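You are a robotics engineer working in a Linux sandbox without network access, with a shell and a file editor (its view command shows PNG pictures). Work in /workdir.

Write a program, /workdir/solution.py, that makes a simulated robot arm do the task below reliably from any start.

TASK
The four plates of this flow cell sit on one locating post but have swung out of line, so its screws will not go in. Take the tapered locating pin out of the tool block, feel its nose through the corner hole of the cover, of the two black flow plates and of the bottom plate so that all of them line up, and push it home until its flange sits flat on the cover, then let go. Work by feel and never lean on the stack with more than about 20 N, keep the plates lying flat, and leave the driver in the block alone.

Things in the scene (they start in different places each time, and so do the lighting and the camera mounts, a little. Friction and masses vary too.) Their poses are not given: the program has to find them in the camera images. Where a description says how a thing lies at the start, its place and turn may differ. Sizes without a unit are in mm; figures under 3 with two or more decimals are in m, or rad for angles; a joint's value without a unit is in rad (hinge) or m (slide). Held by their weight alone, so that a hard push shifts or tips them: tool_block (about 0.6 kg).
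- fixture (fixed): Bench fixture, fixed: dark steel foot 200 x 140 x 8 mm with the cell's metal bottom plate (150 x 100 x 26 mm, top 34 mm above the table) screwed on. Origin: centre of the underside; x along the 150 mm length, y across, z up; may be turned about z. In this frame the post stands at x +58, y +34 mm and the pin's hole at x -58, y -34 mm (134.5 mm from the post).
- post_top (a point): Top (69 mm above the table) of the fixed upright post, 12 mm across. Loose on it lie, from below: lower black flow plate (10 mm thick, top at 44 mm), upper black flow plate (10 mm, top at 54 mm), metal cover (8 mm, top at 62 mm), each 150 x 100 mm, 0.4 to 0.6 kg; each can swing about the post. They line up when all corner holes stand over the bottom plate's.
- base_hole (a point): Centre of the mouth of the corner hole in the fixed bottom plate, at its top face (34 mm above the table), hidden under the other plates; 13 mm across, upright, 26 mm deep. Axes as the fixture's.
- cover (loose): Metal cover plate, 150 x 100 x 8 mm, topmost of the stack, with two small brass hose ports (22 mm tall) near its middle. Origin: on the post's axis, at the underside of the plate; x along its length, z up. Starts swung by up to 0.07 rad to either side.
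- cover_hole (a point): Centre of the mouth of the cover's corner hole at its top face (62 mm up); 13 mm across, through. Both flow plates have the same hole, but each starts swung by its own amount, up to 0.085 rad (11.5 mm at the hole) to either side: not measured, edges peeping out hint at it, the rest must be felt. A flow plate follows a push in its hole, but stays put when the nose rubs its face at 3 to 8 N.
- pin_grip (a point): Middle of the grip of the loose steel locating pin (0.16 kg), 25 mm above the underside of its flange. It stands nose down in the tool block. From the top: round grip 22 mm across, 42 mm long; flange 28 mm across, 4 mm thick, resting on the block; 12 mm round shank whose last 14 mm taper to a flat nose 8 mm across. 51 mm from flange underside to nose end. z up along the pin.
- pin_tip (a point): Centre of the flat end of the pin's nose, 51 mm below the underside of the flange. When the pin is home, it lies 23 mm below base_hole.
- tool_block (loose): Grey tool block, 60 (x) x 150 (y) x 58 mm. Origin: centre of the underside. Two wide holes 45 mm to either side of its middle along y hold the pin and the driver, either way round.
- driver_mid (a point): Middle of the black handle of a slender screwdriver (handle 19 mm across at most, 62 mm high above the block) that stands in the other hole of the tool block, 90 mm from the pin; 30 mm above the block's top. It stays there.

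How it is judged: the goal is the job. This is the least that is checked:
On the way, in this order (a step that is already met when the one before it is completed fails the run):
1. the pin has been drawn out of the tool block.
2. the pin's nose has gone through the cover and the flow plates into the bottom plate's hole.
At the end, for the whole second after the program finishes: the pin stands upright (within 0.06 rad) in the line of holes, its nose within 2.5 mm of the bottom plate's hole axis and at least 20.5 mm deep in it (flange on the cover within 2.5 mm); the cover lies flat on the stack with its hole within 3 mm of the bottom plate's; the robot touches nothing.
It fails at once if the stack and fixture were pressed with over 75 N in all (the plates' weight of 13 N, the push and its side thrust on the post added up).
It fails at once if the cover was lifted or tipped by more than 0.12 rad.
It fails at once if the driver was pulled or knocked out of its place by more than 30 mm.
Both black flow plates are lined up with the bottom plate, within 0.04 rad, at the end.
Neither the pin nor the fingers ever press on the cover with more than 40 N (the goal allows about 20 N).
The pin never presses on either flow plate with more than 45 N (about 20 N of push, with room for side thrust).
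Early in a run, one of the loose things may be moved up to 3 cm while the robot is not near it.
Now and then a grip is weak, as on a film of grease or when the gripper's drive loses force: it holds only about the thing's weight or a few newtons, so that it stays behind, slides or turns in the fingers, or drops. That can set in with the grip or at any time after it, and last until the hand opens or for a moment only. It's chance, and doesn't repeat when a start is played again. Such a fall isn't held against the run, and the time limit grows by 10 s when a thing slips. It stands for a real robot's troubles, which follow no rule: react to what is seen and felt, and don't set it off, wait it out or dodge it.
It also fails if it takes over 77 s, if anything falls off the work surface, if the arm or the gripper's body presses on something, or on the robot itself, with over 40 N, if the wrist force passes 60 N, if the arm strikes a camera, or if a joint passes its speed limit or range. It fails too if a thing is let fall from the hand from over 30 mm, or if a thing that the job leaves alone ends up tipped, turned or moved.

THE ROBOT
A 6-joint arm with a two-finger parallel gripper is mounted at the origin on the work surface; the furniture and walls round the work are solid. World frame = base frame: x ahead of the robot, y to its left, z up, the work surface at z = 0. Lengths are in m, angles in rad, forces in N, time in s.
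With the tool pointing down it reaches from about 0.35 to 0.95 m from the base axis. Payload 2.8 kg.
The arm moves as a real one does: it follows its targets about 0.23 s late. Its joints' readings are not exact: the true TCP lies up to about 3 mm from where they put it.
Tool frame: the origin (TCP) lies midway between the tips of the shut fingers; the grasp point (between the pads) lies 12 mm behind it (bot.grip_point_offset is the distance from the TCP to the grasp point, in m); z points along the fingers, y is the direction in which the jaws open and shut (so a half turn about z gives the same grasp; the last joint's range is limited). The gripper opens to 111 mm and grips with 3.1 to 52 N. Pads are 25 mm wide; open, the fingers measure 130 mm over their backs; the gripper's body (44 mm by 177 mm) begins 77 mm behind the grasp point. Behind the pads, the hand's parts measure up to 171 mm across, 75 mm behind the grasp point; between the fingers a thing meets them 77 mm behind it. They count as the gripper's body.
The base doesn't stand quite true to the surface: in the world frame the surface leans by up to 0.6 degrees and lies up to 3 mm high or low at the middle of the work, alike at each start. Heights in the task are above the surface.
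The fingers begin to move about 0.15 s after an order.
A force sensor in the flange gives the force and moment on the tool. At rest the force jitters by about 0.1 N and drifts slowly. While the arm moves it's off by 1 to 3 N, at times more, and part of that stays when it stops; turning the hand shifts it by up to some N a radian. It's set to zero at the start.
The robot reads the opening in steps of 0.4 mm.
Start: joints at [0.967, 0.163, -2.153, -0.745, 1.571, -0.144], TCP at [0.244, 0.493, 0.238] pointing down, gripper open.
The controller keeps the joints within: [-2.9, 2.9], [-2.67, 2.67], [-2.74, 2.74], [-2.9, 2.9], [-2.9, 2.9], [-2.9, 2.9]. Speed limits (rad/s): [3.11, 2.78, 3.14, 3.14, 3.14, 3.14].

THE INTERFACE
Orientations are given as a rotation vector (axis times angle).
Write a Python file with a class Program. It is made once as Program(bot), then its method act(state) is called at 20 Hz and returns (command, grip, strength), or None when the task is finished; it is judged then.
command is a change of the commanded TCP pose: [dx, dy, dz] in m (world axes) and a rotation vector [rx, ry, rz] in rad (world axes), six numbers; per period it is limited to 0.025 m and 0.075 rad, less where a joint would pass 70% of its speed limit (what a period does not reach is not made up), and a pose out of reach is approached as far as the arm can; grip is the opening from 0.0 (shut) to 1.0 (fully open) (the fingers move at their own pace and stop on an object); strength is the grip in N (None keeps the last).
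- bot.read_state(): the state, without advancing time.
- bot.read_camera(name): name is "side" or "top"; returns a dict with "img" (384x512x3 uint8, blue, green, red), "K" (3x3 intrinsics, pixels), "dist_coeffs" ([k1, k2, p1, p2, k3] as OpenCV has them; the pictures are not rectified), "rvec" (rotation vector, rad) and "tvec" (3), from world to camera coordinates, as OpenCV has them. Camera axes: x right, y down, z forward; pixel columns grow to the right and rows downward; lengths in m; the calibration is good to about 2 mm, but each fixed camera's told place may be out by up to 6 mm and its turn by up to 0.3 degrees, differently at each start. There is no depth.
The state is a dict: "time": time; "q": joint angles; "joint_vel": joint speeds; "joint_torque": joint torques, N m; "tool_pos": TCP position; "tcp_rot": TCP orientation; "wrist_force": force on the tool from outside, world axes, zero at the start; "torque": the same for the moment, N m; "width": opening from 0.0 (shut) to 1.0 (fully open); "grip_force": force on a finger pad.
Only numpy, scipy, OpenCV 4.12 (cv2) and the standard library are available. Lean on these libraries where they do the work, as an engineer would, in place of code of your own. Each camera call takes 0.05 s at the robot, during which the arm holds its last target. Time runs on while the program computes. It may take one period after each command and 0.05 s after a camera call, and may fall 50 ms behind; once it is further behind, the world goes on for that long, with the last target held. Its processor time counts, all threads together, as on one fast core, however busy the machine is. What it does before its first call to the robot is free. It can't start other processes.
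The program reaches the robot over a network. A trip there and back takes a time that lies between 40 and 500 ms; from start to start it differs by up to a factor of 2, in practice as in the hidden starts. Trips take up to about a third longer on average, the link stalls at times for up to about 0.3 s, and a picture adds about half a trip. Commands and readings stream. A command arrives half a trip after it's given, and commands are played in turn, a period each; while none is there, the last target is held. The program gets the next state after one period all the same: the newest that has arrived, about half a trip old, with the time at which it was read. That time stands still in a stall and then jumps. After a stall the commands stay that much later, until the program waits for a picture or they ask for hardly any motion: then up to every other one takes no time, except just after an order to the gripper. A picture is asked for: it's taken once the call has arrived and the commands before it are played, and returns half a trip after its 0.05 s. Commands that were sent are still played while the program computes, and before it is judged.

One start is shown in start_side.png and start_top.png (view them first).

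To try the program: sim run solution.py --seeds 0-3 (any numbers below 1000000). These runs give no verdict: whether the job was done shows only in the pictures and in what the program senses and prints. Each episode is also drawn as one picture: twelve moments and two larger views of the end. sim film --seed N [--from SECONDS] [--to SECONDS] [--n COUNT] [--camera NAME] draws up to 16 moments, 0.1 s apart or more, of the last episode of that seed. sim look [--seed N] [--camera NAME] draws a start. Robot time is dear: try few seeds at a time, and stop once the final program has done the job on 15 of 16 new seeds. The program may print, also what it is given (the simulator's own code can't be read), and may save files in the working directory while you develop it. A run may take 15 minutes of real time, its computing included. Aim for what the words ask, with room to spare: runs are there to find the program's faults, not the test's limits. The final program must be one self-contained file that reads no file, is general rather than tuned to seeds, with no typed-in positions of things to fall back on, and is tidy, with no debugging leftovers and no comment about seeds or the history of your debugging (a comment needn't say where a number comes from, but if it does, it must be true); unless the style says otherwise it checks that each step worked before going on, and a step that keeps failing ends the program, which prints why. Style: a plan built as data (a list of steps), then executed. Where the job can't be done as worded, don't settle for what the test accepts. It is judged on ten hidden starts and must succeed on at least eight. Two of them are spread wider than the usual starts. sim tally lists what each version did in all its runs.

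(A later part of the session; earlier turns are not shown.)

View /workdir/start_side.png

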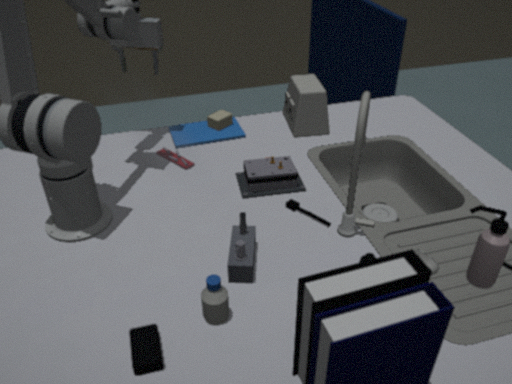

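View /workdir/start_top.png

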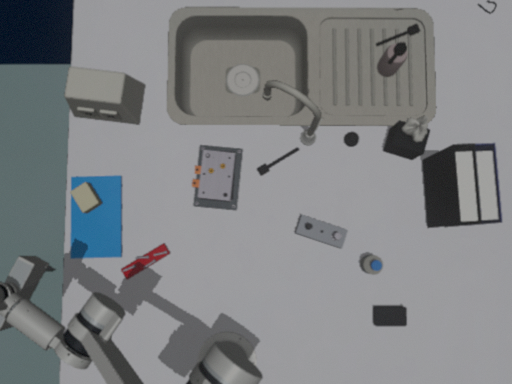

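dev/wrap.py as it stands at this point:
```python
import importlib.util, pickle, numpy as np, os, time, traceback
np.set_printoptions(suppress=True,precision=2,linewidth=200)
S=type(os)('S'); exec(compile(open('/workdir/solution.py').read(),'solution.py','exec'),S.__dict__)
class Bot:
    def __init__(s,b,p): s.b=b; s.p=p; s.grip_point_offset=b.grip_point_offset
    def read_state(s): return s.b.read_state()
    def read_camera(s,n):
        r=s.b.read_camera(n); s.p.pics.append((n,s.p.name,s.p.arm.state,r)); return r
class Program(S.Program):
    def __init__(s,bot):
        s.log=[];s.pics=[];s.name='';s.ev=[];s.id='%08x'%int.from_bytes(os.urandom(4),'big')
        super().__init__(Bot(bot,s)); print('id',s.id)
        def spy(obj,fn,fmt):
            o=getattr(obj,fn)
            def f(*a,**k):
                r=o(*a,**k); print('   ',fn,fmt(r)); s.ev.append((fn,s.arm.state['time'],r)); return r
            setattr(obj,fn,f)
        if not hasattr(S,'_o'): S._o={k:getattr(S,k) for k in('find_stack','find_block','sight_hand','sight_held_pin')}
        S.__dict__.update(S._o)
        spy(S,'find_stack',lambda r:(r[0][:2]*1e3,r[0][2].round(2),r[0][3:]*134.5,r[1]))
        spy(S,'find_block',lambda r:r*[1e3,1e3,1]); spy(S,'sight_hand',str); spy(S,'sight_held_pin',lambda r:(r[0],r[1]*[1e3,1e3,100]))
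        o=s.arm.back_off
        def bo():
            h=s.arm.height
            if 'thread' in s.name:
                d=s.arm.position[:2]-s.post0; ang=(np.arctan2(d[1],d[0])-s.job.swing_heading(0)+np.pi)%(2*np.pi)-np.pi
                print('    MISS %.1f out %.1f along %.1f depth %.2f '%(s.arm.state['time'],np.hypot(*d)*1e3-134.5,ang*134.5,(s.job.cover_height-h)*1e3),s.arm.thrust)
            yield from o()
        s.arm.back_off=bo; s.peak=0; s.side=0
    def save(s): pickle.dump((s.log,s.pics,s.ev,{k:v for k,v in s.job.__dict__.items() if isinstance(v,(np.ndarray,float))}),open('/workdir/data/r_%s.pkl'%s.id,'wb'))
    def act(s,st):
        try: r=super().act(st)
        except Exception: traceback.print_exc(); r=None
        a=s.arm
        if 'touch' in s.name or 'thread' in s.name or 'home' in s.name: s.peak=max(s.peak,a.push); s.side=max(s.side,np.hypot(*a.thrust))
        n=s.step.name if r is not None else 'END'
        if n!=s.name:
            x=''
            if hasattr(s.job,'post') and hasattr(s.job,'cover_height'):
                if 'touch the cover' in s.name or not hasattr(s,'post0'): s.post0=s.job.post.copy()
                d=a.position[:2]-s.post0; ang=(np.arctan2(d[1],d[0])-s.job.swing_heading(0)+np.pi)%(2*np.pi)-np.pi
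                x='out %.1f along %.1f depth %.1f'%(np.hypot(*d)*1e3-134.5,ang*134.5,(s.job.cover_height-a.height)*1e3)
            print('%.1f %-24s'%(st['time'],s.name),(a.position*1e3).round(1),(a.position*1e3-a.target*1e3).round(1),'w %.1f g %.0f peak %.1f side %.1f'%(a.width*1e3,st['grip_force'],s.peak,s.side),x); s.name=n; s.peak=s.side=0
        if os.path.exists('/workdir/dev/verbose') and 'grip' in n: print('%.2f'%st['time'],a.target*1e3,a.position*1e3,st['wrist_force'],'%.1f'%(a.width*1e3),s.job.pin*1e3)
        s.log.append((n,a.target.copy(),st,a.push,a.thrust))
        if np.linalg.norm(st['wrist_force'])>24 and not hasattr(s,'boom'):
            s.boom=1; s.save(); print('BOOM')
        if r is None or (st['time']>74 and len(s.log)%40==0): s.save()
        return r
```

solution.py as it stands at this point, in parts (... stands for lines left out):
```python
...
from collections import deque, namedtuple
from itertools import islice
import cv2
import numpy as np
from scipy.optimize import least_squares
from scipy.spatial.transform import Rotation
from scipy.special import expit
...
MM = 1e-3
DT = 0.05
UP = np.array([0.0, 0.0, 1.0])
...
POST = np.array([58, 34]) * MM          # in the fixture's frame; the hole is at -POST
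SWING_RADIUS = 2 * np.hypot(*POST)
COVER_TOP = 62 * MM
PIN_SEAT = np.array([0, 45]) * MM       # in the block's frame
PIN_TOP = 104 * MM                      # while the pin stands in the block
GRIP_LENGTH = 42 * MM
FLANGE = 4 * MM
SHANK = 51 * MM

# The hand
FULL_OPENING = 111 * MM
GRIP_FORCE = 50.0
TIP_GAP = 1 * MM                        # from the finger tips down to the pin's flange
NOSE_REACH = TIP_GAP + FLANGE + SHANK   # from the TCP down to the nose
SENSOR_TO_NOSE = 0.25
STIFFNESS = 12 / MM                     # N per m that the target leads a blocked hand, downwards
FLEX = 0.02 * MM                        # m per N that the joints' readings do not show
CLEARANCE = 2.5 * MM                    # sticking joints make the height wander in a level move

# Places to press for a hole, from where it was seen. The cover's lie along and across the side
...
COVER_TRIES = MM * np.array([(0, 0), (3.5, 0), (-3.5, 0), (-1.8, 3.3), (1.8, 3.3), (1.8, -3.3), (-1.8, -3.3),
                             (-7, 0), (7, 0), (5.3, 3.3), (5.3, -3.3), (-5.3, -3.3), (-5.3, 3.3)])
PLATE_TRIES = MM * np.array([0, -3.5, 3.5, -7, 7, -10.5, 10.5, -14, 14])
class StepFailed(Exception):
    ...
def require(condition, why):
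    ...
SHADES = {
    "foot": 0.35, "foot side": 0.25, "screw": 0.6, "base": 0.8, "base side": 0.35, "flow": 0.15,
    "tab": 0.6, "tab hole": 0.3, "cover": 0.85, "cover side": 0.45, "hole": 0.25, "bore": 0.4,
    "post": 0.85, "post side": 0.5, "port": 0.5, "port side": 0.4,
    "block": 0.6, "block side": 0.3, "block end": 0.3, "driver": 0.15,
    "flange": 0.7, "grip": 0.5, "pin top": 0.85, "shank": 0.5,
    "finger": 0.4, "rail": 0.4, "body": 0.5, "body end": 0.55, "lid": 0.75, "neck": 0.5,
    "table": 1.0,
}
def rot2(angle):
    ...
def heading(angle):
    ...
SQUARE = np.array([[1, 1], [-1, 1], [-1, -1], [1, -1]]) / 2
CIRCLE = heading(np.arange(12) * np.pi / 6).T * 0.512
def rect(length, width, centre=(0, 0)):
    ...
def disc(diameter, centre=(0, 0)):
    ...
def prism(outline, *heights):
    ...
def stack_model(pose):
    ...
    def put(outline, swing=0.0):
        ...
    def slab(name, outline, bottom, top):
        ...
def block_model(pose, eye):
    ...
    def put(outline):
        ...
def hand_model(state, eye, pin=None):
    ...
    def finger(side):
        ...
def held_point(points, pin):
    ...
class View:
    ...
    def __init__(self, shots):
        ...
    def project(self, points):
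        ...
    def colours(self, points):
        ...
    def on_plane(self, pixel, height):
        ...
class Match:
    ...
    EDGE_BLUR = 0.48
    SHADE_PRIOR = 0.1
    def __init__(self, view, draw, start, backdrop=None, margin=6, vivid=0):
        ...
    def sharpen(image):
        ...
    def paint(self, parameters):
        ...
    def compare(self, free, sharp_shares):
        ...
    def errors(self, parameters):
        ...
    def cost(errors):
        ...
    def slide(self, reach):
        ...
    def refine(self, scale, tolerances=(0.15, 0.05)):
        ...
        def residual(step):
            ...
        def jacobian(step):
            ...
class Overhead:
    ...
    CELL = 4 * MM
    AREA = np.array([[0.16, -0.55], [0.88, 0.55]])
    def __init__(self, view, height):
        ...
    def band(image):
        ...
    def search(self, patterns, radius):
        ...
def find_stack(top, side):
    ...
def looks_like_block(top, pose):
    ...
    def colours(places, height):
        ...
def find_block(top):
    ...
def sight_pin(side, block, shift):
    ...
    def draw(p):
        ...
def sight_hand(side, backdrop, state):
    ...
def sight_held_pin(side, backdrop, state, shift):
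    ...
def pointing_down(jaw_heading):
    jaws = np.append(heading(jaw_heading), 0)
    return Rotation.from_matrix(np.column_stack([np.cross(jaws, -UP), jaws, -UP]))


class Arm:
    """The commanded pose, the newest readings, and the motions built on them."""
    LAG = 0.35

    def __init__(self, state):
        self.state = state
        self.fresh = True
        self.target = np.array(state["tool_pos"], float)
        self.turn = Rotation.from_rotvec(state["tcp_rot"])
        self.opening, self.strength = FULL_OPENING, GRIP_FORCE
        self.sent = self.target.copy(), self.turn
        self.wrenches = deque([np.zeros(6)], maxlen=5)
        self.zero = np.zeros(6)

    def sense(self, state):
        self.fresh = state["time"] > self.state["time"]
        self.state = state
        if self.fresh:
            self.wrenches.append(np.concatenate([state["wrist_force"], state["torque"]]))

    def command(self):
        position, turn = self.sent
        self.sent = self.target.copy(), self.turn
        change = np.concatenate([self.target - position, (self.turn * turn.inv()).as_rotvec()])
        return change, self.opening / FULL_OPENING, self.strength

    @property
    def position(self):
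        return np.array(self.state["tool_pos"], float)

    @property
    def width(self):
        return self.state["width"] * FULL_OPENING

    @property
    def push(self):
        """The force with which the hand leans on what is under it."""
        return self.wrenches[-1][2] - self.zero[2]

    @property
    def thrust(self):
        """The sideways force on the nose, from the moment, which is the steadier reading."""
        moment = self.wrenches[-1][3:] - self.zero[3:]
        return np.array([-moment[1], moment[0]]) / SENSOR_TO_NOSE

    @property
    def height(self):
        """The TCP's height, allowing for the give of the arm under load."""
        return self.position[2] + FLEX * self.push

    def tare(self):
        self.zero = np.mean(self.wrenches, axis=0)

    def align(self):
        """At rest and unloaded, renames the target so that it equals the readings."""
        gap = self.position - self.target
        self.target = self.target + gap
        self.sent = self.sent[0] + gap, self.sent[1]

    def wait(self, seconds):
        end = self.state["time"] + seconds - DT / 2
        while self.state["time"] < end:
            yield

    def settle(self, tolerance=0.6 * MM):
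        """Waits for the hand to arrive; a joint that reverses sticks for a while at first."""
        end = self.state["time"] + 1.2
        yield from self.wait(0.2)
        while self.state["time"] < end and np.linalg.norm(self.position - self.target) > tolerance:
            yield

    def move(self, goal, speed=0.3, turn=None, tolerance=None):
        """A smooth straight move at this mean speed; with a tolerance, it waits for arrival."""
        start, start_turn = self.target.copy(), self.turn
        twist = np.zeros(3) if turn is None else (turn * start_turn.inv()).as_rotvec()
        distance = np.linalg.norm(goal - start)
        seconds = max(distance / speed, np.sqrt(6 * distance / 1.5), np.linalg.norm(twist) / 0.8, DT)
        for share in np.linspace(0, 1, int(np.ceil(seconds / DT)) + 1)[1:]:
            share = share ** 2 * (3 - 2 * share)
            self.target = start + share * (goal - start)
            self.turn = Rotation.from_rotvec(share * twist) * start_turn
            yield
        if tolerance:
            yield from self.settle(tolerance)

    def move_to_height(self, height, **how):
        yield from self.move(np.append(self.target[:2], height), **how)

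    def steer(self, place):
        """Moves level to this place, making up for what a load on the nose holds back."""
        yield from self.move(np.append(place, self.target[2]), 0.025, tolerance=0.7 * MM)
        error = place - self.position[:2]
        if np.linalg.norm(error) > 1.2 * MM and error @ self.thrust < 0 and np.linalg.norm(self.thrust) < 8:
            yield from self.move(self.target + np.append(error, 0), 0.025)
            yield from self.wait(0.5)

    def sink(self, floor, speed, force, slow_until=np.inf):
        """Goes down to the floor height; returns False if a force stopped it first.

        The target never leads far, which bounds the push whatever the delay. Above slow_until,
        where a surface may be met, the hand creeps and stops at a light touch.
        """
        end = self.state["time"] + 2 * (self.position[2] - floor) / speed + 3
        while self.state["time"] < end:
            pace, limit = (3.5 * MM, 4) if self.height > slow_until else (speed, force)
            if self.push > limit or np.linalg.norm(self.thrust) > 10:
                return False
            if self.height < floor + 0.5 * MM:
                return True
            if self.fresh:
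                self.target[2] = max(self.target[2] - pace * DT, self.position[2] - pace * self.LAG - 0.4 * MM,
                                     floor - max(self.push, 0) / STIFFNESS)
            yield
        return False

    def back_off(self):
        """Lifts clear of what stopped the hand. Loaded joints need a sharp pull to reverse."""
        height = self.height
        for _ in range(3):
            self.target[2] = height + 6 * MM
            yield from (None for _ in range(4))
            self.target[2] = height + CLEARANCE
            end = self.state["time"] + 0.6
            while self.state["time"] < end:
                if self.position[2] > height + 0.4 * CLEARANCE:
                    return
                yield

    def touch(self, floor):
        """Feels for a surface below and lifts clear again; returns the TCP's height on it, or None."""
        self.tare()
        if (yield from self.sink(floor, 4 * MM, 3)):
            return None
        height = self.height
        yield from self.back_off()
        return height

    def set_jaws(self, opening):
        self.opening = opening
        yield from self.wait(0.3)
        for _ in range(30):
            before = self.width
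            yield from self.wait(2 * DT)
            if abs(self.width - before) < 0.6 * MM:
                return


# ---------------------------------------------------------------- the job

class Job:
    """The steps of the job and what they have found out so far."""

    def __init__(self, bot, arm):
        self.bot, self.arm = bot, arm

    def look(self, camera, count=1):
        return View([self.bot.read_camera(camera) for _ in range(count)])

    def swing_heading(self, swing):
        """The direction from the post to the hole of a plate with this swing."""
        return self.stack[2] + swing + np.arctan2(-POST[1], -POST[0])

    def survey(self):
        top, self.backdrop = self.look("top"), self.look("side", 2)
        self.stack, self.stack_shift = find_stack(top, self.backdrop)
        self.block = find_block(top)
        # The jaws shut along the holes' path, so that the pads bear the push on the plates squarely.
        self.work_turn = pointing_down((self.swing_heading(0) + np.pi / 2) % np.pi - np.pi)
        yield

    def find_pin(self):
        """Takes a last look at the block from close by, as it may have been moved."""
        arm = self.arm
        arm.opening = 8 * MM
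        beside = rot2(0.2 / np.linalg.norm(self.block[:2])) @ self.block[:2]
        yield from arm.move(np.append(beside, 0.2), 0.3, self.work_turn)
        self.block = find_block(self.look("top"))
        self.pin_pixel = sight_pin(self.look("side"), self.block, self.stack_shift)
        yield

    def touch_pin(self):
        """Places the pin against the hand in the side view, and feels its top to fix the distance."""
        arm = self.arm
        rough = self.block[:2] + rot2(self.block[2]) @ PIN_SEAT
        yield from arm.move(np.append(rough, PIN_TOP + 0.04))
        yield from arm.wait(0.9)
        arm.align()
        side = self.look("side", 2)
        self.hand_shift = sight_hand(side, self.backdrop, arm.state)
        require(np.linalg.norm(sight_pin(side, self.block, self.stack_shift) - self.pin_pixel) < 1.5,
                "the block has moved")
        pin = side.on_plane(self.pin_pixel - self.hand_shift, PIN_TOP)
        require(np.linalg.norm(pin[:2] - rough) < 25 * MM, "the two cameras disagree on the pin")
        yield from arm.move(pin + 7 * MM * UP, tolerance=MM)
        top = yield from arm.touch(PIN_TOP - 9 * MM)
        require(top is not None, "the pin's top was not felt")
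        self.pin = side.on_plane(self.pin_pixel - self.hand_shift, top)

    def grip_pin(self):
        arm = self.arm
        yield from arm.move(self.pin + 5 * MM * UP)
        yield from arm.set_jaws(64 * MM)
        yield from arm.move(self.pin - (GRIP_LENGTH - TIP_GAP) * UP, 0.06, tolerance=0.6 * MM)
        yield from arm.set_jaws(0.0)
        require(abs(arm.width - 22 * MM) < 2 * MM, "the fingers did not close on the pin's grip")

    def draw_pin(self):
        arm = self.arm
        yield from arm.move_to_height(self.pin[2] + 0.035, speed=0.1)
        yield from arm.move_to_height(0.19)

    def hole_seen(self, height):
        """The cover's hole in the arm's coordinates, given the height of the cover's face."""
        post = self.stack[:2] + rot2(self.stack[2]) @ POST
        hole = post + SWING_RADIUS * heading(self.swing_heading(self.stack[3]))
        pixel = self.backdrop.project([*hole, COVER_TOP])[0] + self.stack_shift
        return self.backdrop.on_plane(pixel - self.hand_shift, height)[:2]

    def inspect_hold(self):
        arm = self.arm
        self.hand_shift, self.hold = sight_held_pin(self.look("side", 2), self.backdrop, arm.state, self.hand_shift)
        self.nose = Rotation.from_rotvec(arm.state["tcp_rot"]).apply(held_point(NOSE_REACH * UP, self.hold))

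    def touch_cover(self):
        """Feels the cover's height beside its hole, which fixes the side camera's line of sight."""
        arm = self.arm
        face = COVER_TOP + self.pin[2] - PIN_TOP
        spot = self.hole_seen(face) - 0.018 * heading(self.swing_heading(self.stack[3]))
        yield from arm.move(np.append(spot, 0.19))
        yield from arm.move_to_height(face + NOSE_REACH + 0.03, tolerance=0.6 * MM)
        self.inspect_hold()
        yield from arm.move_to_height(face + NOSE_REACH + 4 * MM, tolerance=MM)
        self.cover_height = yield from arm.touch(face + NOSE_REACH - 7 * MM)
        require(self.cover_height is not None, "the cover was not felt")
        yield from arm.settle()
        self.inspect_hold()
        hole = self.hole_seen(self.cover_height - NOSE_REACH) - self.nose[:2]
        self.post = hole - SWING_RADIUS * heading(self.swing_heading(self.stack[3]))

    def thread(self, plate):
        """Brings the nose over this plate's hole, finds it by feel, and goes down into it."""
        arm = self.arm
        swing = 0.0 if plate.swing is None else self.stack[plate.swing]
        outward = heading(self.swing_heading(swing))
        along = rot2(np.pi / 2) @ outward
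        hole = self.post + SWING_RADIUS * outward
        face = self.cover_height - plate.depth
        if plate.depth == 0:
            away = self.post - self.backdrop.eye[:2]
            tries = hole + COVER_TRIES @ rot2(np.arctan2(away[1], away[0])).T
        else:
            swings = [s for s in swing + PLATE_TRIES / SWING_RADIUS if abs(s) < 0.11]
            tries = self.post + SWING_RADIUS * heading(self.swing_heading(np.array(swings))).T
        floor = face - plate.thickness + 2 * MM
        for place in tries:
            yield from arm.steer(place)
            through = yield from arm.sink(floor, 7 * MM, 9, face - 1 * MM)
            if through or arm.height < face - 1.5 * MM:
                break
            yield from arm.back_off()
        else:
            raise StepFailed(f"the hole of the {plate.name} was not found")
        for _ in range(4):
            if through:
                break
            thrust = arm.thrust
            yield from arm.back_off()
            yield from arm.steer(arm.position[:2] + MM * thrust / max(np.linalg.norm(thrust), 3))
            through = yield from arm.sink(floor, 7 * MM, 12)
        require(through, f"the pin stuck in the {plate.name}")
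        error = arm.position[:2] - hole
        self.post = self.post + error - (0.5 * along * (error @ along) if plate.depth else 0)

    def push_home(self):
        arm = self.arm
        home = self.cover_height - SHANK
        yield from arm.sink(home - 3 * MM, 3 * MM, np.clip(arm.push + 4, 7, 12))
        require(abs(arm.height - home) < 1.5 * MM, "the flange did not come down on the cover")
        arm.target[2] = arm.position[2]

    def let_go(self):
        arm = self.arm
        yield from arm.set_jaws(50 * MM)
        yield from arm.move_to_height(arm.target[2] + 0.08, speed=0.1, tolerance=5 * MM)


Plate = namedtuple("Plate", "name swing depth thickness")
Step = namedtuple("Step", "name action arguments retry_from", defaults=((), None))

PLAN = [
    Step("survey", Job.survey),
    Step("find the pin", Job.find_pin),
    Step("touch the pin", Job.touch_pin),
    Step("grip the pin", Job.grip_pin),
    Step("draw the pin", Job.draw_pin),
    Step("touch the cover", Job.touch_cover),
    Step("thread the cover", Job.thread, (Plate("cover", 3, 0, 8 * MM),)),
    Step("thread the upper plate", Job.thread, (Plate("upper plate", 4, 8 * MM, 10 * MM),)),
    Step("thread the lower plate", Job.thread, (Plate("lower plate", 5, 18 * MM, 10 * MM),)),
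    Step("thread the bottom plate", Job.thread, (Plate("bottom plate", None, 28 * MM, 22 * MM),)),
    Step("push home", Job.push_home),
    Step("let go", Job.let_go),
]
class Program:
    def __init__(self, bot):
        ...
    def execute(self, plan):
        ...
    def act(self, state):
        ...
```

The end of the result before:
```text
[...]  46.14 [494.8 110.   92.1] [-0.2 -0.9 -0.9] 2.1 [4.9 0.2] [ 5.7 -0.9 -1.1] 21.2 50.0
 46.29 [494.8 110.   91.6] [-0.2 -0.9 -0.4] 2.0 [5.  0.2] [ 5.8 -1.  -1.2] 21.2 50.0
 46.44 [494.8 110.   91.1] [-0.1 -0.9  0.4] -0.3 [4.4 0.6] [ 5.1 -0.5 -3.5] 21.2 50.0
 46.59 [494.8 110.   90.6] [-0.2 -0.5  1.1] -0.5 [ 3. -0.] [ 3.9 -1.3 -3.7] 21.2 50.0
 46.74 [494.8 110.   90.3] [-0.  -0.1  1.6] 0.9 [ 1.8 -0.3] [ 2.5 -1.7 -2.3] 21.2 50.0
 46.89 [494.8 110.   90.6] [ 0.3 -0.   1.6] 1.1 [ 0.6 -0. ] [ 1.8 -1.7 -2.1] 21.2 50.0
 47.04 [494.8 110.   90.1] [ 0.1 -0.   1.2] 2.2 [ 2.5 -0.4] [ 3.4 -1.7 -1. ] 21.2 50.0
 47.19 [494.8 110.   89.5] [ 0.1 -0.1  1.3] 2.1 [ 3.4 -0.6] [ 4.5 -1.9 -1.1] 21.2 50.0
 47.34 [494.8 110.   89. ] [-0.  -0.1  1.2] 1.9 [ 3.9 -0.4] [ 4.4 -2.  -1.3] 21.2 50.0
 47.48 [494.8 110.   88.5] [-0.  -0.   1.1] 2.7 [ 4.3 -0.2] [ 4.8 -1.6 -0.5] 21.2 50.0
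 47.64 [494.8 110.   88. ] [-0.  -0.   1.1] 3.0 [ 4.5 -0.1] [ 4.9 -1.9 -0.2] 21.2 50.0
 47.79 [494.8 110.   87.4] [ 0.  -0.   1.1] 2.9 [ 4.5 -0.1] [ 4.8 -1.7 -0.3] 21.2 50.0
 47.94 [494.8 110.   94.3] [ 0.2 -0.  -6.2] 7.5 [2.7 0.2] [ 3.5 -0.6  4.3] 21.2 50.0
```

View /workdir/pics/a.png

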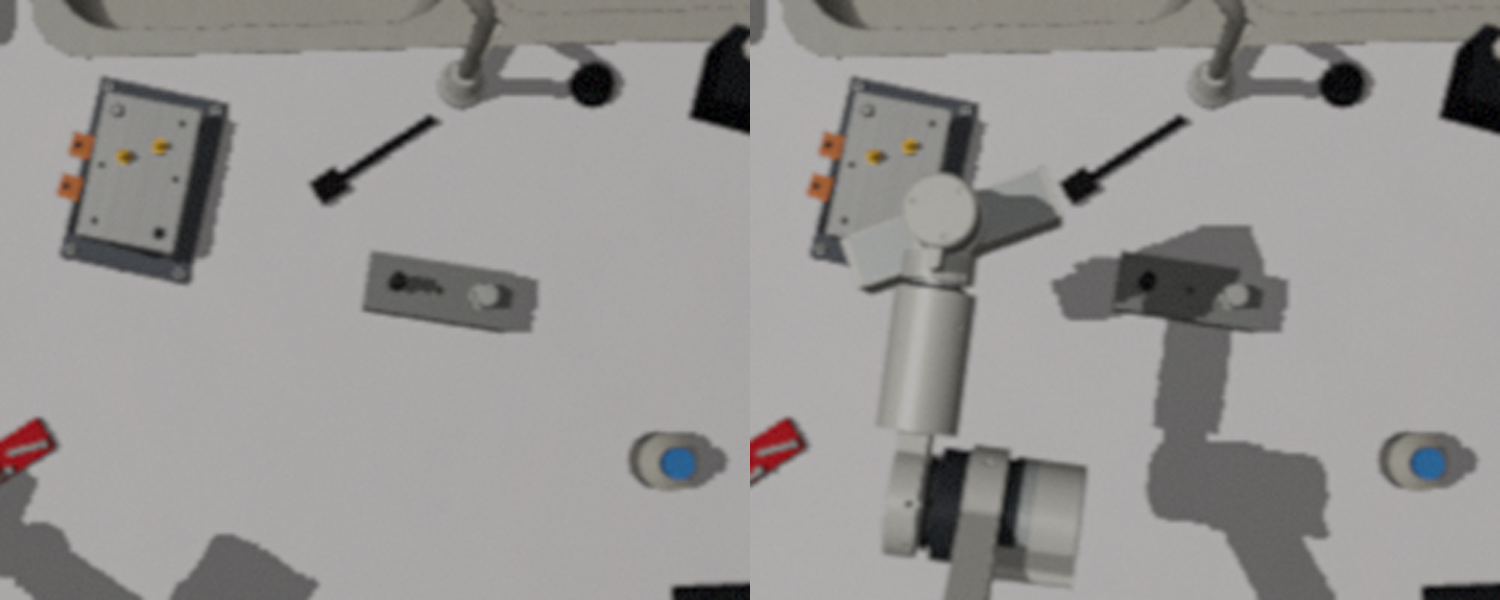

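```bash
cd /workdir; python3 - <<'E'
s=open('solution.py').read()
def between(a,b,new):
    global s
    i=s.index(a); j=s.index(b,i); s=s[:i]+new+s[j:]
between("        error = place - self.position[:2]\n        if np","    def sink(",'''        for _ in range(2):
            error = np.append(place - self.position[:2], 0)
            if np.linalg.norm(error) < 1.2 * MM:
                return
            yield from self.jerk(error)
            yield from self.settle(0.8 * MM)

    def jerk(self, direction):
        """A short pull past the target, which loaded joints need before they will reverse."""
        pull = 6 * MM * direction / np.linalg.norm(direction)
        self.target = self.target + pull
        yield from (None for _ in range(3))
        self.target = self.target - pull

''')
s=s.replace("pace, limit = (3.5 * MM, 4) if","pace, limit = (3.5 * MM, 3.5 + 0.7 * side) if").replace("            pace, limit =","            side = np.linalg.norm(self.thrust)\n            pace, limit =").replace("self.push > limit or np.linalg.norm(self.thrust) > 10","self.push > limit or side > 12")
between("    def find_pin(self):","    def touch_pin","")
s=s.replace('    Step("find the pin", Job.find_pin),\n',"")
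s=s.replace("        self.block = find_block(top)\n","        self.block = find_block(top)\n        self.pin_pixel = sight_pin(self.backdrop, self.block, self.stack_shift)\n")
s=s.replace("        yield from arm.move(np.append(rough, PIN_TOP + 0.04))\n","        arm.opening = 8 * MM\n        yield from arm.move(np.append(rough, PIN_TOP + 0.045), turn=self.work_turn)\n")
between("        for place in tries:","    def push_home",'''        floor = face - plate.thickness + 2 * MM
        for place in tries:
            yield from arm.steer(place)
            through = yield from arm.sink(floor, 7 * MM, 9, face - 1 * MM)
            if through or arm.height < face - 1.5 * MM:
                break
            yield from arm.back_off()
        else:
            raise StepFailed(f"the hole of the {plate.name} was not found")
        for _ in range(4):
            if through:
                break
            thrust = arm.thrust
            yield from arm.back_off()
            yield from arm.steer(arm.position[:2] + MM * thrust / max(np.linalg.norm(thrust), 3))
            through = yield from arm.sink(floor, 7 * MM, 12)
        require(through, f"the pin stuck in the {plate.name}")
        self.post = self.post + (place - hole) * (0.3 if plate.depth else 1)
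        self.post += outward * np.clip(arm.thrust @ outward * 0.5, -1, 1) * MM
        arm.strength = THREADING_GRIP

''')
s=s.replace("        floor = face - plate.thickness + 2 * MM\n        floor","        floor").replace("        along = rot2(np.pi / 2) @ outward\n","")
s=s.replace("GRIP_FORCE = 50.0\n","GRIP_FORCE = 50.0\nTHREADING_GRIP = 14.0                   # lets the pin give across the pads before the arm binds\n")
s=s.replace('''        yield from arm.settle()
        self.inspect_hold()
''','')
open('solution.py','w').write(s)
s=open('dev/wrap.py').read()
s=s.replace("'sight_hand','sight_held_pin')","'sight_hand','sight_held_pin','sight_pin')").replace("spy(S,'sight_hand',str);","spy(S,'sight_hand',str);spy(S,'sight_pin',str);")
s=s.replace("    def save(s)","""    def execute(s,plan):
        yield from super().execute(plan)
        if os.path.exists('/workdir/dev/after') and s.arm.state['time']<68:
            s.step=s.step._replace(name='after'); yield from s.arm.move(s.arm.target+[0,0,.06]); yield from s.arm.move(np.array([.3,.45,.24]),tolerance=.01); s.job.look('top'); s.job.look('side',2)
    def save(s)""")
s=s.replace("(s.arm.state['time'],np.hypot","(s.arm.state['time'],np.hypot").replace("(s.job.cover_height-a.height)*1e3)","(s.job.cover_height-a.height)*1e3)+' thrust %s'%(S.rot2(-s.job.swing_heading(0))@a.thrust).round(1)").replace("s.arm.thrust)\n","S.rot2(-s.job.swing_heading(0))@s.arm.thrust)\n")
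open('dev/wrap.py','w').write(s)
E
touch dev/after; sim run dev/wrap.py --seeds 2-7 | grep -v "^0.0\|drawn"
```

```text
seed 2: ran (41.4 s, 0.51 s of it while the program computed)
  peaks (forces smoothed over 0.04 s; joint_speed as a share of its limit): {'wrist_N': 14.72, 'joint_speed': 0.37}
  printed:
    id e0ed8fc1
        find_stack (array([620.78,  86.58]), np.float64(-0.24), array([ 1.23, -5.93, -8.68]), array([-1.45, -0.27]))
        find_block [ 490.43 -219.38    2.96]
        sight_pin [261.02 230.46]
    0.0                          [243.8 492.5 237.8] [0. 0. 0.] w 111.0 g 0 peak 0.0 side 0.0 
    0.8 survey                   [243.8 492.5 237.8] [-0.2  0.8  0.1] w 111.0 g 0 peak 0.0 side 0.0 
        sight_hand [ 0.08 -0.45]
        sight_pin [261.06 230.3 ]
    8.5 touch the pin            [ 478.4 -262.6  105. ] [-0.5  0.2 -1.8] w 8.0 g 0 peak 8.4 side 1.9 
    11.8 grip the pin             [ 478.8 -262.9   62.6] [-0.2 -0.5 -0.9] w 21.2 g 50 peak 0.0 side 0.0 
    13.1 draw the pin             [ 477.7 -261.2  160.4] [ -1.8  -0.5 -29.6] w 21.2 g 50 peak 0.0 side 0.0 
        sight_held_pin (array([ 0.12, -0.96]), array([-0.59, -2.1 , -1.73]))
    18.7 touch the cover          [568.3  72.7 117.4] [-0.7  0.  -1.3] w 21.2 g 50 peak 7.1 side 1.0 out -16.1 along 0.4 depth -1.3 thrust [-0. -0.]
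    22.6 thread the cover         [553.   67.2 110.6] [-0.  -0.6  0.4] w 21.2 g 50 peak 1.2 side 0.2 out 0.2 along 1.2 depth 5.6 thrust [-0. -0.]
    26.0 thread the upper plate   [551.3  74.3 100.6] [ 0.2 -0.6  0.5] w 21.6 g 14 peak 1.7 side 1.3 out -0.0 along -6.0 depth 15.6 thrust [ 0.3 -1.2]
    28.7 thread the lower plate   [550.5  76.7  90.5] [-0.1  0.4  0.4] w 21.6 g 14 peak 1.6 side 1.3 out 0.2 along -8.6 depth 25.6 thrust [0.4 0.5]
    34.0 thread the bottom plate  [552.5  68.2  68.5] [-0.  -0.2  0.5] w 21.6 g 14 peak 2.9 side 2.8 out 0.4 along 0.2 depth 47.7 thrust [-0.1  1.2]
    35.5 push home                [552.8  68.2  65.2] [ 0.3 -0.2  0. ] w 21.6 g 14 peak 8.1 side 2.7 out 0.1 along 0.2 depth 50.8 thrust [2.6 0.7]
    37.3 let go                   [550.7  68.6 141.7] [-1.8  0.2 -5.1] w 49.9 g 0 peak 0.0 side 0.0 out 2.0 along -0.7 depth -25.6 thrust [-0.  0.]
    39.7 after                    [303.  443.8 241.4] [ 3.  -6.2  1.4] w 49.9 g 0 peak 0.0 side 0.0 out 372.7 along -136.4 depth -125.2 thrust [ 0.1 -0.2]
seed 3: ran (43.77 s, 0.41 s of it while the program computed)
  peaks (forces smoothed over 0.04 s; joint_speed as a share of its limit): {'wrist_N': 12.98, 'joint_speed': 0.33}
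  printed:
    id abeb5300
        find_stack (array([552.94, 131.15]), np.float64(0.05), array([ 7.94,  3.29, -5.62]), array([1.18, 1.71]))
        find_block [ 491.2  -129.88   -0.18]
        sight_pin [251.03 180.94]
    0.0                          [243.8 492.5 237.8] [0. 0. 0.] w 111.0 g 0 peak 0.0 side 0.0 
    0.8 survey                   [243.8 492.5 237.8] [-0.4  0.9  0.1] w 111.0 g 0 peak 0.0 side 0.0 
        sight_hand [1.39 2.28]
        sight_pin [250.85 180.86]
    8.0 touch the pin            [500.  -76.3 104.1] [-0.9 -0.3 -1.9] w 8.0 g 0 peak 8.2 side 2.1 
    11.3 grip the pin             [501.4 -74.9  61.9] [ 0.1 -0.1 -0.8] w 21.2 g 50 peak 0.0 side 0.0 
    12.6 draw the pin             [498.7 -74.  153.4] [ -2.8  -1.1 -36.6] w 21.2 g 50 peak 0.0 side 0.0 
        sight_held_pin (array([1.39, 2.33]), array([-2.35, -2.11, -0.39]))
    17.6 touch the cover          [515.6 103.7 117.9] [-0.6  0.1 -0.8] w 21.2 g 50 peak 8.1 side 1.5 out -13.9 along 8.1 depth -1.7 thrust [-0.1  0. ]
    21.3 thread the cover         [504.3  95.5 110.7] [ 0.4 -0.7  0.5] w 21.2 g 50 peak 1.3 side 0.6 out 0.0 along 8.0 depth 5.5 thrust [-0.4 -0.2]
        MISS 24.1 out -0.3 along 3.4 depth 8.10  [ 0.18 -0.38]
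    27.7 thread the upper plate   [499.8 102.3 100.7] [ 0.2 -0.5  0.4] w 21.6 g 14 peak 7.1 side 1.2 out -0.2 along -0.2 depth 15.6 thrust [-0.5  0.6]
    32.1 thread the lower plate   [496.6 108.   90.6] [-0.4  0.5  0.6] w 21.6 g 14 peak 3.0 side 2.6 out -0.4 along -6.7 depth 25.6 thrust [-1.5 -2.1]
    36.8 thread the bottom plate  [500.2 103.4  68.6] [ 0.  -0.2  0.6] w 21.6 g 14 peak 2.8 side 3.2 out -1.1 along -0.9 depth 47.7 thrust [-0.7  0.7]
    38.1 push home                [500.5 103.5  65.3] [ 0.3 -0.1  0. ] w 21.6 g 14 peak 7.1 side 1.8 out -1.4 along -0.7 depth 50.8 thrust [ 1.  -1.4]
    39.9 let go                   [497.8 103.3 141.9] [-2.4 -0.3 -5. ] w 49.9 g 0 peak 0.0 side 0.0 out 0.9 along -2.1 depth -25.7 thrust [-0. -0.]
    42.1 after                    [303.6 444.2 241.3] [ 3.6 -5.8  1.3] w 49.9 g 0 peak 0.0 side 0.0 out 274.4 along -174.5 depth -125.1 thrust [ 0.  -0.1]
seed 4: ran (48.08 s, 0.38 s of it while the program computed)
  peaks (forces smoothed over 0.04 s; joint_speed as a share of its limit): {'wrist_N': 9.08, 'joint_speed': 0.36}
  printed:
    id 1ede7428
        find_stack (array([537.1 ,  42.82]), np.float64(-0.26), array([-2.67,  3.9 , -5.28]), array([0.91, 1.22]))
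        find_block [ 494.09 -270.09    0.12]
        sight_pin [260.6  216.62]
    0.0                          [243.8 492.5 237.8] [0. 0. 0.] w 111.0 g 0 peak 0.0 side 0.0 
    0.8 survey                   [243.8 492.5 237.8] [-0.3  0.8  0.1] w 111.0 g 0 peak 0.0 side 0.0 
        sight_hand [-0.61  2.24]
        sight_pin [260.78 216.54]
    8.6 touch the pin            [ 495.3 -227.5  104.5] [-0.6  0.1 -2. ] w 8.0 g 0 peak 8.5 side 1.8 
    11.8 grip the pin             [ 496.2 -227.    62.3] [ 0.1  0.  -0.9] w 21.2 g 50 peak 0.0 side 0.0 
    13.1 draw the pin             [ 494.5 -226.   157.9] [ -1.6  -0.6 -32.1] w 21.2 g 50 peak 0.0 side 0.0 
        sight_held_pin (array([-0.63,  1.83]), array([ 0.89, -1.91, -1.92]))
    18.4 touch the cover          [494.   36.8 118. ] [-0.8  0.  -0.9] w 21.2 g 50 peak 8.7 side 1.1 out -17.1 along -3.7 depth -1.7 thrust [-0.1 -0. ]
        MISS 21.2 out -0.2 along -2.6 depth 0.09  [-0.32  0.13]
        MISS 23.5 out -2.9 along -5.3 depth -0.01  [ 0.5  -0.26]
    27.8 thread the cover         [476.5  28.1 110.6] [-0.2  0.3  0.4] w 21.2 g 50 peak 8.6 side 1.2 out 2.1 along 0.3 depth 5.7 thrust [-0. -0.]
    31.0 thread the upper plate   [478.7  21.9 100.8] [ 0.3 -0.4  0.5] w 21.6 g 14 peak 1.7 side 1.6 out 1.8 along 6.8 depth 15.5 thrust [-0.2 -1.2]
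    35.3 thread the lower plate   [476.   30.7  90.7] [-0.2  0.5  0.5] w 21.6 g 14 peak 2.2 side 1.6 out 1.9 along -2.3 depth 25.6 thrust [-0.2  0.6]
    40.6 thread the bottom plate  [477.5  25.6  68.8] [-0.  -0.2  0.8] w 21.6 g 14 peak 3.0 side 2.4 out 1.8 along 3.0 depth 47.6 thrust [-0.   1.4]
    42.2 push home                [477.7  25.6  64.3] [ 0.2 -0.1  0. ] w 21.6 g 15 peak 7.8 side 2.2 out 1.7 along 3.0 depth 51.9 thrust [0.4 2. ]
    44.0 let go                   [474.7  26.1 140.6] [-2.8  0.3 -5.4] w 49.9 g 0 peak 0.0 side 0.0 out 4.4 along 1.7 depth -24.3 thrust [-0.1 -0.1]
    46.3 after                    [303.9 441.6 241. ] [ 3.9 -8.4  1. ] w 49.9 g 0 peak 0.0 side 0.0 out 349.0 along -156.9 depth -124.7 thrust [ 0.  -0.2]
seed 5: ran (39.47 s, 0.48 s of it while the program computed)
  peaks (forces smoothed over 0.04 s; joint_speed as a share of its limit): {'wrist_N': 16.17, 'joint_speed': 0.36}
  printed:
    id ed9db18d
        find_stack (array([524.01, 222.44]), np.float64(-0.13), array([ 5.68, -2.96, -8.4 ]), array([-1.24, -0.54]))
        find_block [ 461.7  -253.5    -0.62]
        sight_pin [264.64 213.52]
    0.0                          [243.8 492.5 237.8] [0. 0. 0.] w 111.0 g 0 peak 0.0 side 0.0 
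    0.8 survey                   [243.8 492.5 237.8] [-0.3  0.8  0.1] w 111.0 g 0 peak 0.0 side 0.0 
        sight_hand [-1.43 -0.18]
        sight_pin [264.64 213.41]
    8.3 touch the pin            [ 488.3 -217.7  105. ] [-0.6 -0.1 -1.5] w 8.0 g 0 peak 7.7 side 1.9 
    11.5 grip the pin             [ 489.1 -217.1   62.3] [ 0.1 -0.  -0.9] w 21.2 g 50 peak 0.0 side 0.0 
    12.8 draw the pin             [ 487.4 -216.   160.1] [ -1.6  -0.5 -29.9] w 21.2 g 44 peak 0.0 side 0.0 
        sight_held_pin (array([-0.98, -0.5 ]), array([ 0.02, -1.95, -0.72]))
    18.5 touch the cover          [481.1 201.8 118. ] [-0.7 -0.1 -0.6] w 21.2 g 44 peak 6.0 side 0.6 out -17.8 along 6.8 depth -2.0 thrust [-0.  -0.1]
    22.3 thread the cover         [464.5 195.1 110.3] [ 0.1 -0.5  0.4] w 21.2 g 44 peak 2.0 side 0.3 out 0.1 along 5.7 depth 5.7 thrust [-0.  -0.2]
    25.3 thread the upper plate   [461.1 203.2 100.5] [ 0.1 -0.4  0.5] w 21.6 g 14 peak 2.0 side 1.5 out -0.0 along -3.1 depth 15.5 thrust [ 0.6 -1.4]
    28.0 thread the lower plate   [459.  208.   90.3] [-0.1  0.4  0.4] w 21.6 g 14 peak 2.4 side 1.5 out 0.3 along -8.3 depth 25.7 thrust [0.6 0.8]
    32.7 thread the bottom plate  [461.6 199.9  68.3] [-0.1 -0.2  0.7] w 21.6 g 14 peak 3.4 side 2.4 out 0.7 along 0.1 depth 47.7 thrust [0.  0.8]
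    33.9 push home                [461.9 200.1  65.2] [ 0.2 -0.1  0. ] w 21.6 g 14 peak 9.2 side 1.2 out 0.4 along 0.1 depth 50.6 thrust [1.2 0.2]
    35.8 let go                   [460.3 199.8 141.9] [-1.5 -0.3 -5. ] w 49.9 g 0 peak 0.0 side 0.0 out 2.0 along -0.3 depth -25.9 thrust [ 0.1 -0.1]
    37.8 after                    [305.3 442.8 239.6] [ 5.3 -7.2 -0.4] w 49.9 g 0 peak 0.0 side 0.0 out 204.7 along -133.7 depth -123.7 thrust [-0.1 -0.2]
seed 6: ran (46.76 s, 0.53 s of it while the program computed)
  peaks (forces smoothed over 0.04 s; joint_speed as a share of its limit): {'wrist_N': 16.05, 'joint_speed': 0.39}
  printed:
    id 1e7df36a
        find_stack (array([556.97, 213.99]), np.float64(-0.07), array([ 4.92, 10.8 , -2.84]), array([ 1.37, -0.09]))
        find_block [ 414.52 -173.     -3.06]
        sight_pin [237.07 216.12]
    0.0                          [243.8 492.5 237.8] [0. 0. 0.] w 111.0 g 0 peak 0.0 side 0.0 
    0.8 survey                   [243.8 492.5 237.8] [-0.2  0.8  0.1] w 111.0 g 0 peak 0.0 side 0.0 
        sight_hand [ 1.15 -0.69]
        sight_pin [237.16 215.96]
    8.1 touch the pin            [ 417.1 -212.9  104.6] [-0.8  0.3 -2. ] w 8.0 g 0 peak 9.2 side 2.3 
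    11.3 grip the pin             [ 418.1 -212.9   62.2] [ 0.  -0.1 -1.2] w 21.2 g 50 peak 0.0 side 0.0 
    12.6 draw the pin             [ 416.2 -211.5  145.7] [ -2.2  -0.2 -44.3] w 21.2 g 50 peak 0.0 side 0.0 
        sight_held_pin (array([ 1.62, -0.48]), array([ 0.65, -1.95, -2.58]))
    19.0 touch the cover          [514.1 184.9 116.7] [-0.3 -0.2 -1.4] w 21.2 g 50 peak 11.2 side 2.4 out -14.4 along 9.9 depth -1.0 thrust [-0.1 -0.1]
    22.6 thread the cover         [499.1 181.9 110.1] [-0.6  0.4  0.5] w 21.2 g 50 peak 2.5 side 1.1 out 0.2 along 4.8 depth 5.5 thrust [-0.8 -0.7]
        MISS 24.3 out 0.1 along 10.9 depth 8.06  [-0.66 -0.67]
    28.8 thread the upper plate   [500.8 179.9  99.9] [ 0.1 -0.5  0.3] w 21.6 g 14 peak 7.9 side 2.1 out -0.3 along 7.4 depth 15.7 thrust [-1.3 -1.5]
        MISS 31.3 out -1.4 along -3.7 depth 18.43  [0.33 1.33]
    34.6 thread the lower plate   [494.9 193.4  89.9] [-0.2  0.4  0.3] w 21.6 g 14 peak 7.9 side 2.0 out -1.0 along -7.4 depth 25.7 thrust [-0.2  1.3]
    39.9 thread the bottom plate  [497.2 188.8  67.9] [ 0.  -0.   0.4] w 21.6 g 14 peak 2.6 side 3.8 out -1.2 along -2.2 depth 47.8 thrust [-0.8 -3.1]
    41.2 push home                [497.5 188.9  64.7] [0.3 0.1 0. ] w 21.6 g 14 peak 8.0 side 4.9 out -1.5 along -2.2 depth 50.8 thrust [ 0.9 -4.8]
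    43.0 let go                   [495.  188.  140.4] [-2.2 -0.8 -6. ] w 49.9 g 0 peak 0.0 side 0.0 out 1.1 along -2.5 depth -24.8 thrust [-0.2 -0.1]
    45.1 after                    [305.4 443.1 241.5] [ 5.4 -6.9  1.5] w 49.9 g 0 peak 0.0 side 0.0 out 234.7 along -137.6 depth -125.9 thrust [-0.1 -0.1]
seed 7: ran (46.59 s, 0.53 s of it while the program computed)
  peaks (forces smoothed over 0.04 s; joint_speed as a share of its limit): {'wrist_N': 11.53, 'joint_speed': 0.42}
  printed:
    id bba6bb92
        find_stack (array([589.24, 217.54]), np.float64(-0.16), array([ 0.63, -3.49,  9.06]), array([-2.14,  0.41]))
        find_block [ 396.57 -288.21   -2.83]
        sight_pin [242.13 243.99]
    0.0                          [243.8 492.5 237.8] [0. 0. 0.] w 111.0 g 0 peak 0.0 side 0.0 
    0.9 survey                   [243.8 492.5 237.8] [-0.2  0.8  0.1] w 111.0 g 0 peak 0.0 side 0.0 
        sight_hand [-2.1  0.2]
        sight_pin [242.31 244.17]
    8.5 touch the pin            [ 407.3 -332.1  105.8] [-0.4  0.4 -1.4] w 8.0 g 0 peak 7.2 side 2.1 
    11.8 grip the pin             [ 407.7 -332.5   63. ] [ 0.  -0.1 -0.9] w 21.2 g 50 peak 0.0 side 0.0 
    13.1 draw the pin             [ 406.1 -330.6  150.5] [ -1.8   0.8 -39.5] w 21.2 g 50 peak 0.0 side 0.0 
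        sight_held_pin (array([-1.34,  0.49]), array([ 0.58, -1.68, -2.22]))
    19.5 touch the cover          [542.4 197.6 117.2] [-0.4 -0.2 -1.2] w 21.2 g 50 peak 7.3 side 1.2 out -15.0 along 7.7 depth -1.3 thrust [-0.1  0. ]
        MISS 22.4 out -0.4 along 0.6 depth 0.30  [-0.37  0.1 ]
        MISS 24.6 out -1.6 along -2.1 depth 0.04  [-0.02  0.06]
    28.6 thread the cover         [524.8 194.5 110.2] [ 0.1 -0.7  0.4] w 21.2 g 50 peak 5.9 side 1.1 out 2.4 along 3.3 depth 5.7 thrust [-0.1  0. ]
    31.6 thread the upper plate   [523.6 198.6 100.1] [-0.   0.4  0.4] w 21.6 g 14 peak 2.3 side 1.7 out 1.9 along -0.9 depth 15.7 thrust [ 0.  -1.7]
    34.8 thread the lower plate   [528.5 186.9  90. ] [ 0.4 -0.3  0.4] w 21.6 g 14 peak 2.8 side 2.4 out 2.2 along 11.6 depth 25.8 thrust [ 0.1 -1.6]
    39.8 thread the bottom plate  [524.7 195.2  68.3] [-0.   0.   0.8] w 21.6 g 14 peak 2.3 side 2.2 out 2.2 along 2.6 depth 47.5 thrust [-0.1  0.8]
    41.0 push home                [524.9 195.3  64.9] [0.2 0.1 0. ] w 21.6 g 14 peak 8.0 side 3.4 out 2.0 along 2.7 depth 50.8 thrust [3.4 0.2]
    42.8 let go                   [523.  194.9 140.4] [-1.7 -0.3 -6.2] w 49.9 g 0 peak 0.0 side 0.0 out 3.9 along 2.3 depth -24.5 thrust [-0.  0.]
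    44.9 after                    [303.8 444.9 242.5] [ 3.8 -5.1  2.5] w 49.9 g 0 peak 0.0 side 0.0 out 265.3 along -119.3 depth -126.7 thrust [ 0.  -0.1]
6 run
```

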